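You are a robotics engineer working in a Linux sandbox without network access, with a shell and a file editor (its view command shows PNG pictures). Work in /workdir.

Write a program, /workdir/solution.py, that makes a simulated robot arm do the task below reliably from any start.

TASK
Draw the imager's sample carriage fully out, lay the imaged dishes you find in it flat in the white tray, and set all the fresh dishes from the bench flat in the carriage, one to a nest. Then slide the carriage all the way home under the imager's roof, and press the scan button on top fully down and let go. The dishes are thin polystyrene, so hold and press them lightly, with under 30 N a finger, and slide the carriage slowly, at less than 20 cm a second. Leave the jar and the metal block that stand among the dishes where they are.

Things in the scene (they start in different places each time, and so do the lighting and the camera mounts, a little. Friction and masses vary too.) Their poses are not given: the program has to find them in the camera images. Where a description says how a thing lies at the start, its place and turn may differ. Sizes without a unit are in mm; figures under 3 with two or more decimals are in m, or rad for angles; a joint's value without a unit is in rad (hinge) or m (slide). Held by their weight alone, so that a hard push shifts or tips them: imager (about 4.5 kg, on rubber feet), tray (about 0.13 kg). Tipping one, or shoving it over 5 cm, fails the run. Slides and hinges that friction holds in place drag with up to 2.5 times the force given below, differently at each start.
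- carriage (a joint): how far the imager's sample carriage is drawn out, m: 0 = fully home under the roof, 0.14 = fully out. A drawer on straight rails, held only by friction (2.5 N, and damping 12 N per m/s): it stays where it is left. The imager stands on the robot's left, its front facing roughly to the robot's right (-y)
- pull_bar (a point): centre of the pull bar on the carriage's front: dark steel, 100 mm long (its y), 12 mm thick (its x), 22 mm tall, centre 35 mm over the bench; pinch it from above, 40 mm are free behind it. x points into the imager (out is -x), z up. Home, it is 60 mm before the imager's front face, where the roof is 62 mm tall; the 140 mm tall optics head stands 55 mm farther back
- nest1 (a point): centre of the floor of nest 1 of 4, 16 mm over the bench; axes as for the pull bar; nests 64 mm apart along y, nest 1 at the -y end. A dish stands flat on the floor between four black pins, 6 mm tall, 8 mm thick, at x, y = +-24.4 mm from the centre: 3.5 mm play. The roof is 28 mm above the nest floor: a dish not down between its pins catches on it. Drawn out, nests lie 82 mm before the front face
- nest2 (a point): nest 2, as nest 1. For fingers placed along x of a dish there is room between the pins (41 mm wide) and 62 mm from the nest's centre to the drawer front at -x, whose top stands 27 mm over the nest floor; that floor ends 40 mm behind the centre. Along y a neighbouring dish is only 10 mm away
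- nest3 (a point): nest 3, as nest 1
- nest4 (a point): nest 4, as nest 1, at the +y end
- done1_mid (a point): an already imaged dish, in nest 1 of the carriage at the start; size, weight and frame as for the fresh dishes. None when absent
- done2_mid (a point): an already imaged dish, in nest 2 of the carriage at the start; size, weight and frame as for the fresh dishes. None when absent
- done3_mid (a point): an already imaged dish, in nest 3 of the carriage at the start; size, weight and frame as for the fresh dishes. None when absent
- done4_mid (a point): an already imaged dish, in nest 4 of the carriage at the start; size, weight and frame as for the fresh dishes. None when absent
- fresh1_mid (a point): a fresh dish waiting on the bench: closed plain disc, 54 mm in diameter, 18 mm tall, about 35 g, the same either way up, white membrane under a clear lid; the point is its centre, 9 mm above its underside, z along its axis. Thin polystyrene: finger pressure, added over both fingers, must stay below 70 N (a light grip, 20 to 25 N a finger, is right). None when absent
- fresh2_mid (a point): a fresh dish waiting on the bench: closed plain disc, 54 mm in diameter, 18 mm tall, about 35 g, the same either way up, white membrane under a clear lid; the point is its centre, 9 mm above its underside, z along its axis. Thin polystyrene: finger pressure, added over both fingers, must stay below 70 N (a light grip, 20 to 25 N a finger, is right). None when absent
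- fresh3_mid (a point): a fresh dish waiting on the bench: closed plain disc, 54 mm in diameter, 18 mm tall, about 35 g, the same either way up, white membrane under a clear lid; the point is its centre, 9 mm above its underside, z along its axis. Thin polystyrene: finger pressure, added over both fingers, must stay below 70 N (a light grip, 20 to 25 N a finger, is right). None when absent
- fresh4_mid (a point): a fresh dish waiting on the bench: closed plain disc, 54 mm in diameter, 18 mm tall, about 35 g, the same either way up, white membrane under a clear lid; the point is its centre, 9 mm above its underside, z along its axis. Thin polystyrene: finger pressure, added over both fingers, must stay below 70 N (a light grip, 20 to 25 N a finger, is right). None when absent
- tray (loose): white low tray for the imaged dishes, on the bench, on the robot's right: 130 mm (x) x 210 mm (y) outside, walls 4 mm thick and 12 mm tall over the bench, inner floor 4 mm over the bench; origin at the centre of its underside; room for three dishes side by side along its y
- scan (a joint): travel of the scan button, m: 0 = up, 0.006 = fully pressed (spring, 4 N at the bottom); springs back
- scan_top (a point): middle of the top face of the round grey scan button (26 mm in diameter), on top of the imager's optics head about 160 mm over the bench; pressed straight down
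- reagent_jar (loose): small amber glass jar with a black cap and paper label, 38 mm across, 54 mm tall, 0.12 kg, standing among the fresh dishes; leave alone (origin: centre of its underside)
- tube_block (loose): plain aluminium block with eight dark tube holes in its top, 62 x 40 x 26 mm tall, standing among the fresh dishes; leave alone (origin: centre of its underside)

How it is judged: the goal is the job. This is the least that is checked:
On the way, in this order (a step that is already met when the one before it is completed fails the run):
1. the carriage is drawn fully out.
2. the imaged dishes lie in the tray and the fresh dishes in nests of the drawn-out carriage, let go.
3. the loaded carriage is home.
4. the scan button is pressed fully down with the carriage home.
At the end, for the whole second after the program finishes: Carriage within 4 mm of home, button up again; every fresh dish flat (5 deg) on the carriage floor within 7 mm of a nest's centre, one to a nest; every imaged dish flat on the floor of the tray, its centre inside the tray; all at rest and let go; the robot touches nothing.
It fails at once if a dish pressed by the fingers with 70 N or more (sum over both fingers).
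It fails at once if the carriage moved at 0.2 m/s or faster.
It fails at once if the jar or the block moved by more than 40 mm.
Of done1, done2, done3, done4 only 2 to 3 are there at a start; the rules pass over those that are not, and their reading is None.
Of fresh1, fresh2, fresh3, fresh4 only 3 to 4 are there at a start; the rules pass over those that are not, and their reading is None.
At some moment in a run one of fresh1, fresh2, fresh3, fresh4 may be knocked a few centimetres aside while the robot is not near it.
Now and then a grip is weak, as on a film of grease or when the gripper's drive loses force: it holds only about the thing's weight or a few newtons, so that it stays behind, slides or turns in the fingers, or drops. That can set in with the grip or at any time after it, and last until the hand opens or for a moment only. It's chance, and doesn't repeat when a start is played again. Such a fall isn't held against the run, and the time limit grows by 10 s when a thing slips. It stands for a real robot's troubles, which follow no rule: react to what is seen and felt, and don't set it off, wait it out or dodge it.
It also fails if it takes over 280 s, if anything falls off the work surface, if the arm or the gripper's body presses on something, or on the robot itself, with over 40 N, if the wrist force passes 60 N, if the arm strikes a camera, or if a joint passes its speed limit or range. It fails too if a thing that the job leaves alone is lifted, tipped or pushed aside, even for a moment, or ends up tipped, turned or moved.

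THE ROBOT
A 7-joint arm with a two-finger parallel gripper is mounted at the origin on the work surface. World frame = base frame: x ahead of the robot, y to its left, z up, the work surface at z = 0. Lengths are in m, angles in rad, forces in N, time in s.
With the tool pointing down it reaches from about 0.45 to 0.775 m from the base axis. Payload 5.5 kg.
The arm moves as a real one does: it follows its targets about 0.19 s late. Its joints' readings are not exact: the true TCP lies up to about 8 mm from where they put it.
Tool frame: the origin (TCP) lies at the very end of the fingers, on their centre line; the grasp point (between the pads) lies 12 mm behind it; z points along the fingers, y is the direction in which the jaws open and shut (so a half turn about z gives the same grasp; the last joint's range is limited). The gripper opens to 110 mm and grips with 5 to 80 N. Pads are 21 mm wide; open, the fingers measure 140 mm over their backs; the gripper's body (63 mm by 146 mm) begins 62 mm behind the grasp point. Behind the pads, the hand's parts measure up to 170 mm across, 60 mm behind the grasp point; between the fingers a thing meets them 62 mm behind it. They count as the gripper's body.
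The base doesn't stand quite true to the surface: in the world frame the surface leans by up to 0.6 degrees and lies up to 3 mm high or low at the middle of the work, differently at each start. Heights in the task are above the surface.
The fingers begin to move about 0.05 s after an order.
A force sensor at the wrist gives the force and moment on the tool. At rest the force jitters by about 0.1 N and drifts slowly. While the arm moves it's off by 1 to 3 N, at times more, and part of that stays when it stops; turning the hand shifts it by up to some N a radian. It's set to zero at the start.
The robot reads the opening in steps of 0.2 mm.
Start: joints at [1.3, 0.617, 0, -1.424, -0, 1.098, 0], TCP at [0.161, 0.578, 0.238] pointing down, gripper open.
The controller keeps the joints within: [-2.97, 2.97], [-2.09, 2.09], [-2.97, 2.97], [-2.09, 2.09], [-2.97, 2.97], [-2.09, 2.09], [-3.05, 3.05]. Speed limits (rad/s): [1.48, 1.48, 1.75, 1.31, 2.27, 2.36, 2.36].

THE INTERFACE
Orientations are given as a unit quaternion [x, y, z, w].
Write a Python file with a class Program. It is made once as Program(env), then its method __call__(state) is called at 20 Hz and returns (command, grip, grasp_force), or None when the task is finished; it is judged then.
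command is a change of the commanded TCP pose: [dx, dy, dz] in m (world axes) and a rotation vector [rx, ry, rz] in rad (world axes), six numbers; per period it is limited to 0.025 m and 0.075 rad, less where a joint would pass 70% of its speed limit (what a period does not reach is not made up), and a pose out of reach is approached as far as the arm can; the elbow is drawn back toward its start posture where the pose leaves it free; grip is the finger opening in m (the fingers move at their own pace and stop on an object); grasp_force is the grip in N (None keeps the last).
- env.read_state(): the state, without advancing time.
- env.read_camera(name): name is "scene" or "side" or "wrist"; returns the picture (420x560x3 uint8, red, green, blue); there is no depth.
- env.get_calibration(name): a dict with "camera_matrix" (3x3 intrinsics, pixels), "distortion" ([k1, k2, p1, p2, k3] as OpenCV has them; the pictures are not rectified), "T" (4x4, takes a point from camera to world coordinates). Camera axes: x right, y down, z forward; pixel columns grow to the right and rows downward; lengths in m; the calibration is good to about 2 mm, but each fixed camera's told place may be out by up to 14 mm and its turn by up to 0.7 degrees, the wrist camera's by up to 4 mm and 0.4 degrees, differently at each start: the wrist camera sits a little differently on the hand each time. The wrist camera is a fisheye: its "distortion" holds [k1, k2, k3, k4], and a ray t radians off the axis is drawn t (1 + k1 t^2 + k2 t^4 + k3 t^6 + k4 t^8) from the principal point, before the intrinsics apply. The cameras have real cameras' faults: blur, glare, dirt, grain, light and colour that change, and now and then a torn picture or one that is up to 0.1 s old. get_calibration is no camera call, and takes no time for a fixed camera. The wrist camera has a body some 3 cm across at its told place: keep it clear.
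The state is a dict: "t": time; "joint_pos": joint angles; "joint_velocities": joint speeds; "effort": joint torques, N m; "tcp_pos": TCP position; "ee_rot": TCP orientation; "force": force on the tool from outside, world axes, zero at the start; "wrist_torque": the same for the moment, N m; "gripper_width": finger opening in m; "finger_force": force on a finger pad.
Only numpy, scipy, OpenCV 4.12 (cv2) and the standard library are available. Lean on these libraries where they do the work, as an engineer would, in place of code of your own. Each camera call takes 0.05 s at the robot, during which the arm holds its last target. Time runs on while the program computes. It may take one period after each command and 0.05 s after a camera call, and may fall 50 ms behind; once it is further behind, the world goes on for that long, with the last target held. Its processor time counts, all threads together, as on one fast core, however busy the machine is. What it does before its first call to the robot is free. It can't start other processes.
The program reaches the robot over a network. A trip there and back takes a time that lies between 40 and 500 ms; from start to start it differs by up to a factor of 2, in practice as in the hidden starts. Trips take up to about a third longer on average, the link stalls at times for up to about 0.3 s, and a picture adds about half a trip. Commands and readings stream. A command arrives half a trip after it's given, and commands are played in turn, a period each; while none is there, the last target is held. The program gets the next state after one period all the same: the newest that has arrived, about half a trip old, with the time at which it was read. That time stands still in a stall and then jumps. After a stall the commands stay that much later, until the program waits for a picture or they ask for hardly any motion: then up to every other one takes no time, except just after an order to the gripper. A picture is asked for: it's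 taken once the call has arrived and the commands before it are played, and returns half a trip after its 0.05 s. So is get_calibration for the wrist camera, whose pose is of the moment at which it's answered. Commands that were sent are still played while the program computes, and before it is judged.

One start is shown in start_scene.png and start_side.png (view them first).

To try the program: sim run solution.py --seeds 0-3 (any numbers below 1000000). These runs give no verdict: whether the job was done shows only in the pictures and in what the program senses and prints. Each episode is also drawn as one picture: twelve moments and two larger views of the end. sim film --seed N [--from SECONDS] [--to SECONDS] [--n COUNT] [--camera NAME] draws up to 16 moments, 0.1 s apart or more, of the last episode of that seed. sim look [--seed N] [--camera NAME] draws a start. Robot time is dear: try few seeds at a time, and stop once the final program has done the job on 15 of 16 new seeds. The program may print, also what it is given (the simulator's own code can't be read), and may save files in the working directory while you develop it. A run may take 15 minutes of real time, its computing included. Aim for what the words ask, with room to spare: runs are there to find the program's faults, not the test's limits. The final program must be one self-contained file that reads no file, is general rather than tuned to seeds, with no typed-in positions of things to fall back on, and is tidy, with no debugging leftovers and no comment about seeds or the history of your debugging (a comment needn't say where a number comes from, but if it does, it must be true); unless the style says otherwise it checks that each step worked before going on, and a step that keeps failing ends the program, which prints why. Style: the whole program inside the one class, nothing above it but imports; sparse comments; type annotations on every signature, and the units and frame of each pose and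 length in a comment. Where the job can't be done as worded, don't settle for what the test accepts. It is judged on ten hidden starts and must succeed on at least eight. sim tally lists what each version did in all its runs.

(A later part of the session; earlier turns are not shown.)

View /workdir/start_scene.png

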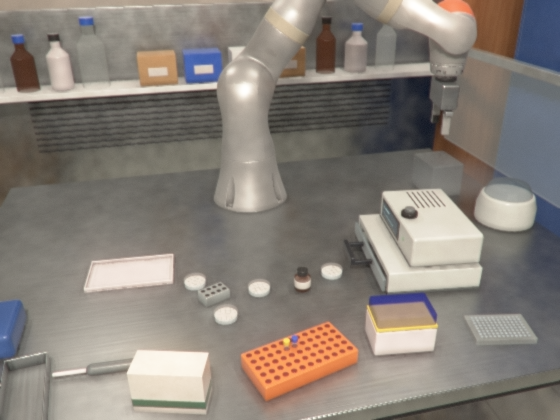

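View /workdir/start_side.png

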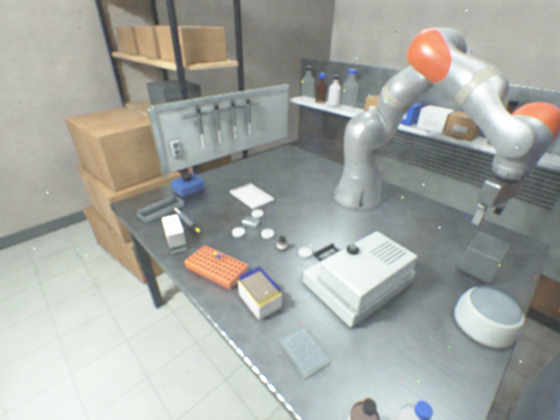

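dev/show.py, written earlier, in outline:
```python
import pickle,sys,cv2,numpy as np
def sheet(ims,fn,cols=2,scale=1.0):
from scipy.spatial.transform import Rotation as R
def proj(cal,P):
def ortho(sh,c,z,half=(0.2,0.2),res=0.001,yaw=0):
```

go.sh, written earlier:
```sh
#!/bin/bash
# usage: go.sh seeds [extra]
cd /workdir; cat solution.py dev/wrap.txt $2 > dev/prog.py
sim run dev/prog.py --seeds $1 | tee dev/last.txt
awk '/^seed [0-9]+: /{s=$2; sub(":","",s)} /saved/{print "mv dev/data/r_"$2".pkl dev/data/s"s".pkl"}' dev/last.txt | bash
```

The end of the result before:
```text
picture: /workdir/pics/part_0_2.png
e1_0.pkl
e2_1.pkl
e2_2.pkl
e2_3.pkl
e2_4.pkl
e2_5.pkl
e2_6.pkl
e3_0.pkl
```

```bash
cd /workdir; cat > dev/wrap.txt <<'EOF'


import pickle, os, sys, time, traceback
np.set_printoptions(precision=4, suppress=True, linewidth=170, legacy='1.25')
_P = Program
class Program(_P):
    def __init__(self, env):
        super().__init__(env); self._f=None; self._log=[]
    def make_view(self, picture, calibration, pose, hand):
        v=super().make_view(picture, calibration, pose, hand)
        f=sys._getframe(); names=[]
        while f: names.append(f.f_code.co_name); f=f.f_back
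        if self._f is None:
            key='%d'%(int(abs(pose[:3,3]@[1e5,3e5,7e5]))%100000); print('saved',key)
            self._f=open('dev/data/r_%s.pkl'%key,'wb',buffering=0)
        self._f.write(pickle.dumps(dict(im=picture,cal=dict(calibration,T=pose.copy()),hand=hand,s=dict(self.state),who=[n for n in names if n not in('make_view','look','look_from','__call__','run')][:3],imager=np.copy(getattr(self,'imager',0)),heights=list(self.heights))))
        return v
    def __call__(self, s):
        try: r=super().__call__(s)
        except Exception: traceback.print_exc(file=sys.stdout); r=None
        if self._f: self._f.write(pickle.dumps(np.array((s['t'],*s['tcp_pos'],*self.target,*s['force'],*s['wrist_torque'],s['gripper_width'],s['finger_force'],self.grip,*s['joint_pos']))))
        return r
EOF
cat >> dev/show.py <<'EOF'
def load(k):
    f=open('/workdir/dev/data/s%s.pkl'%k,'rb');sh=[];log=[]
    while True:
        try:o=pickle.load(f)
        except Exception:break
        (sh if isinstance(o,dict) else log).append(o)
    return sh,np.array(log)
def lg(im):
    g=np.log(im.astype(np.float32)+15);return np.clip((g-np.log(15))/np.log(270/15)*255,0,255).astype(np.uint8)
EOF
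cat > dev/x1.txt <<'EOF'
    def run(self):
        self.target = self.tcp(); self.attitude = Rotation.from_quat(self.state["ee_rot"]); self.yaw=1.3
        self.fixed_shift = {"scene": np.zeros(3)}; self.look('scene')
        self.grip=0.07
        yield from self.go(np.array([0.43,0.1,0.25]),0.)
        yield from self.go(np.array([0.43,0.05,0.010]),0.)
        for v,back in ((0.00015,0.003),(0.00015,0.008),(0.00025,0.008)):
            rest=yield from self.rest_force()
            while self.state['force'][2]-rest[2]<1.5:
                yield self.step(self.target-v*self.UP,0.)
            c=self.tcp()
            yield self.step(c+back*self.UP,0.)
            yield from self.hold(0.6)
            yield from self.go(c+0.002*self.UP,0.)
        yield from self.go(c+0.0005*self.UP,0.)
        for i in range(12):
            yield self.step(self.target-0.0001*self.UP,0.); yield from self.hold(0.4)
            if self.state['force'][2]>25: break
        yield from self.go(c+0.02*self.UP,0.)
EOF
dev/go.sh 2 dev/x1.txt; python3 -c "
import sys;sys.path.insert(0,'dev')
from show import *
sh,L=load(2)
c=np.convolve(L[:,9]>1.5,np.ones(7),'same')>0
for r in L[c][:110]: print('%.3f z %.2f tgt %.2f fz %.1f'%(r[0],r[3]*1e3,r[6]*1e3,r[9]))
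"
```

```text
seed 2: ran (19.93 s)
  peaks (forces smoothed over 0.04 s; joint_speed as a share of its limit): {'wrist_N': 53.26, 'joint_speed': 0.39}
  printed:
    saved 80282
    Done: dishes swapped, carriage home, scan started.
seed 2 drawn, picture: /workdir/pics/film_10_2.png
1 run
3.458 z 249.67 tgt 225.04 fz 0.8
3.508 z 248.64 tgt 215.16 fz 1.5
3.558 z 246.42 tgt 204.09 fz 1.3
3.608 z 242.73 tgt 192.00 fz 1.7
3.658 z 237.54 tgt 179.08 fz 1.3
3.708 z 230.86 tgt 165.52 fz 1.6
3.758 z 222.71 tgt 151.50 fz 1.5
3.817 z 211.56 tgt 137.20 fz 1.6
3.858 z 202.62 tgt 122.80 fz 1.8
3.908 z 190.98 tgt 108.50 fz 1.5
3.958 z 178.52 tgt 94.48 fz 0.7
4.008 z 165.42 tgt 80.92 fz 0.0
4.058 z 151.84 tgt 68.00 fz -0.6
8.008 z 2.07 tgt 1.15 fz 0.2
8.058 z 1.92 tgt 1.00 fz 0.2
8.117 z 1.75 tgt 0.85 fz 0.6
8.167 z 1.64 tgt 4.64 fz 12.7
8.208 z 1.59 tgt 4.64 fz 20.2
8.258 z 1.55 tgt 4.64 fz 29.6
8.308 z 1.59 tgt 4.64 fz 23.0
8.358 z 2.05 tgt 4.64 fz -0.3
8.408 z 2.81 tgt 4.64 fz 0.2
8.467 z 3.56 tgt 4.64 fz 0.2
10.017 z 2.13 tgt 1.24 fz -0.1
10.058 z 2.00 tgt 1.09 fz 0.1
10.108 z 1.85 tgt 0.94 fz -0.1
10.158 z 1.70 tgt 9.70 fz 1.7
10.208 z 1.63 tgt 9.70 fz 14.1
10.258 z 1.57 tgt 9.70 fz 23.4
10.308 z 1.72 tgt 9.70 fz 2.7
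10.358 z 3.15 tgt 9.70 fz -0.6
10.417 z 5.54 tgt 9.70 fz 0.6
10.467 z 7.09 tgt 9.70 fz 0.4
12.008 z 2.23 tgt 0.70 fz 0.3
12.058 z 1.98 tgt 0.45 fz -0.0
12.108 z 1.73 tgt 0.20 fz -0.1
12.158 z 1.56 tgt 9.56 fz 22.3
12.217 z 1.47 tgt 9.56 fz 40.9
12.258 z 1.42 tgt 9.56 fz 54.3
12.308 z 1.55 tgt 9.56 fz 28.8
12.358 z 2.84 tgt 9.56 fz -0.8
12.408 z 4.90 tgt 9.56 fz 0.5
12.458 z 6.60 tgt 9.56 fz 0.5
15.358 z 1.72 tgt 1.66 fz 0.1
15.408 z 1.70 tgt 1.66 fz 0.7
15.458 z 1.69 tgt 1.66 fz 1.1
15.517 z 1.68 tgt 1.66 fz 1.6
15.567 z 1.68 tgt 1.56 fz 1.6
15.608 z 1.68 tgt 1.56 fz 1.7
15.658 z 1.68 tgt 1.56 fz 1.6
15.708 z 1.68 tgt 1.56 fz 1.7
15.767 z 1.66 tgt 1.56 fz 3.5
15.808 z 1.65 tgt 1.56 fz 4.4
15.867 z 1.64 tgt 1.56 fz 5.5
15.917 z 1.64 tgt 1.56 fz 6.0
15.958 z 1.64 tgt 1.56 fz 6.2
16.017 z 1.64 tgt 1.46 fz 6.6
16.058 z 1.64 tgt 1.46 fz 6.6
16.108 z 1.64 tgt 1.46 fz 6.6
16.158 z 1.63 tgt 1.46 fz 7.0
16.217 z 1.62 tgt 1.46 fz 9.1
16.258 z 1.61 tgt 1.46 fz 10.0
16.308 z 1.61 tgt 1.46 fz 11.1
16.358 z 1.60 tgt 1.46 fz 11.4
16.417 z 1.60 tgt 1.46 fz 11.9
16.467 z 1.60 tgt 1.36 fz 11.8
16.517 z 1.60 tgt 1.36 fz 12.2
16.558 z 1.60 tgt 1.36 fz 12.1
16.617 z 1.60 tgt 1.36 fz 12.6
16.658 z 1.59 tgt 1.36 fz 14.4
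16.708 z 1.57 tgt 1.36 fz 16.0
16.758 z 1.57 tgt 1.36 fz 16.8
16.792 z 1.57 tgt 1.36 fz 17.1
16.792 z 1.57 tgt 1.36 fz 17.1
16.792 z 1.57 tgt 1.36 fz 17.1
16.958 z 1.56 tgt 1.26 fz 17.8
17.017 z 1.57 tgt 1.26 fz 17.9
17.067 z 1.56 tgt 1.26 fz 17.7
17.108 z 1.56 tgt 1.26 fz 17.8
17.158 z 1.56 tgt 1.26 fz 18.5
17.217 z 1.55 tgt 1.26 fz 20.9
17.258 z 1.54 tgt 1.26 fz 22.1
17.308 z 1.54 tgt 1.26 fz 22.7
17.358 z 1.53 tgt 1.26 fz 23.4
17.408 z 1.53 tgt 1.26 fz 23.4
17.458 z 1.53 tgt 1.16 fz 23.7
17.508 z 1.53 tgt 1.16 fz 23.8
17.567 z 1.53 tgt 1.16 fz 23.8
17.608 z 1.53 tgt 1.16 fz 24.3
17.667 z 1.52 tgt 1.16 fz 26.5
17.708 z 1.51 tgt 1.16 fz 27.8
17.758 z 1.51 tgt 1.16 fz 28.8
17.808 z 1.50 tgt 1.16 fz 29.3
17.858 z 1.50 tgt 1.16 fz 29.6
17.917 z 1.50 tgt 6.45 fz 29.9
17.967 z 1.51 tgt 16.27 fz 29.7
18.017 z 1.50 tgt 21.56 fz 29.9
18.058 z 1.62 tgt 21.56 fz 10.7
18.108 z 2.70 tgt 21.56 fz -2.4
18.158 z 5.97 tgt 21.56 fz -1.3
18.217 z 11.23 tgt 21.56 fz 1.0
```

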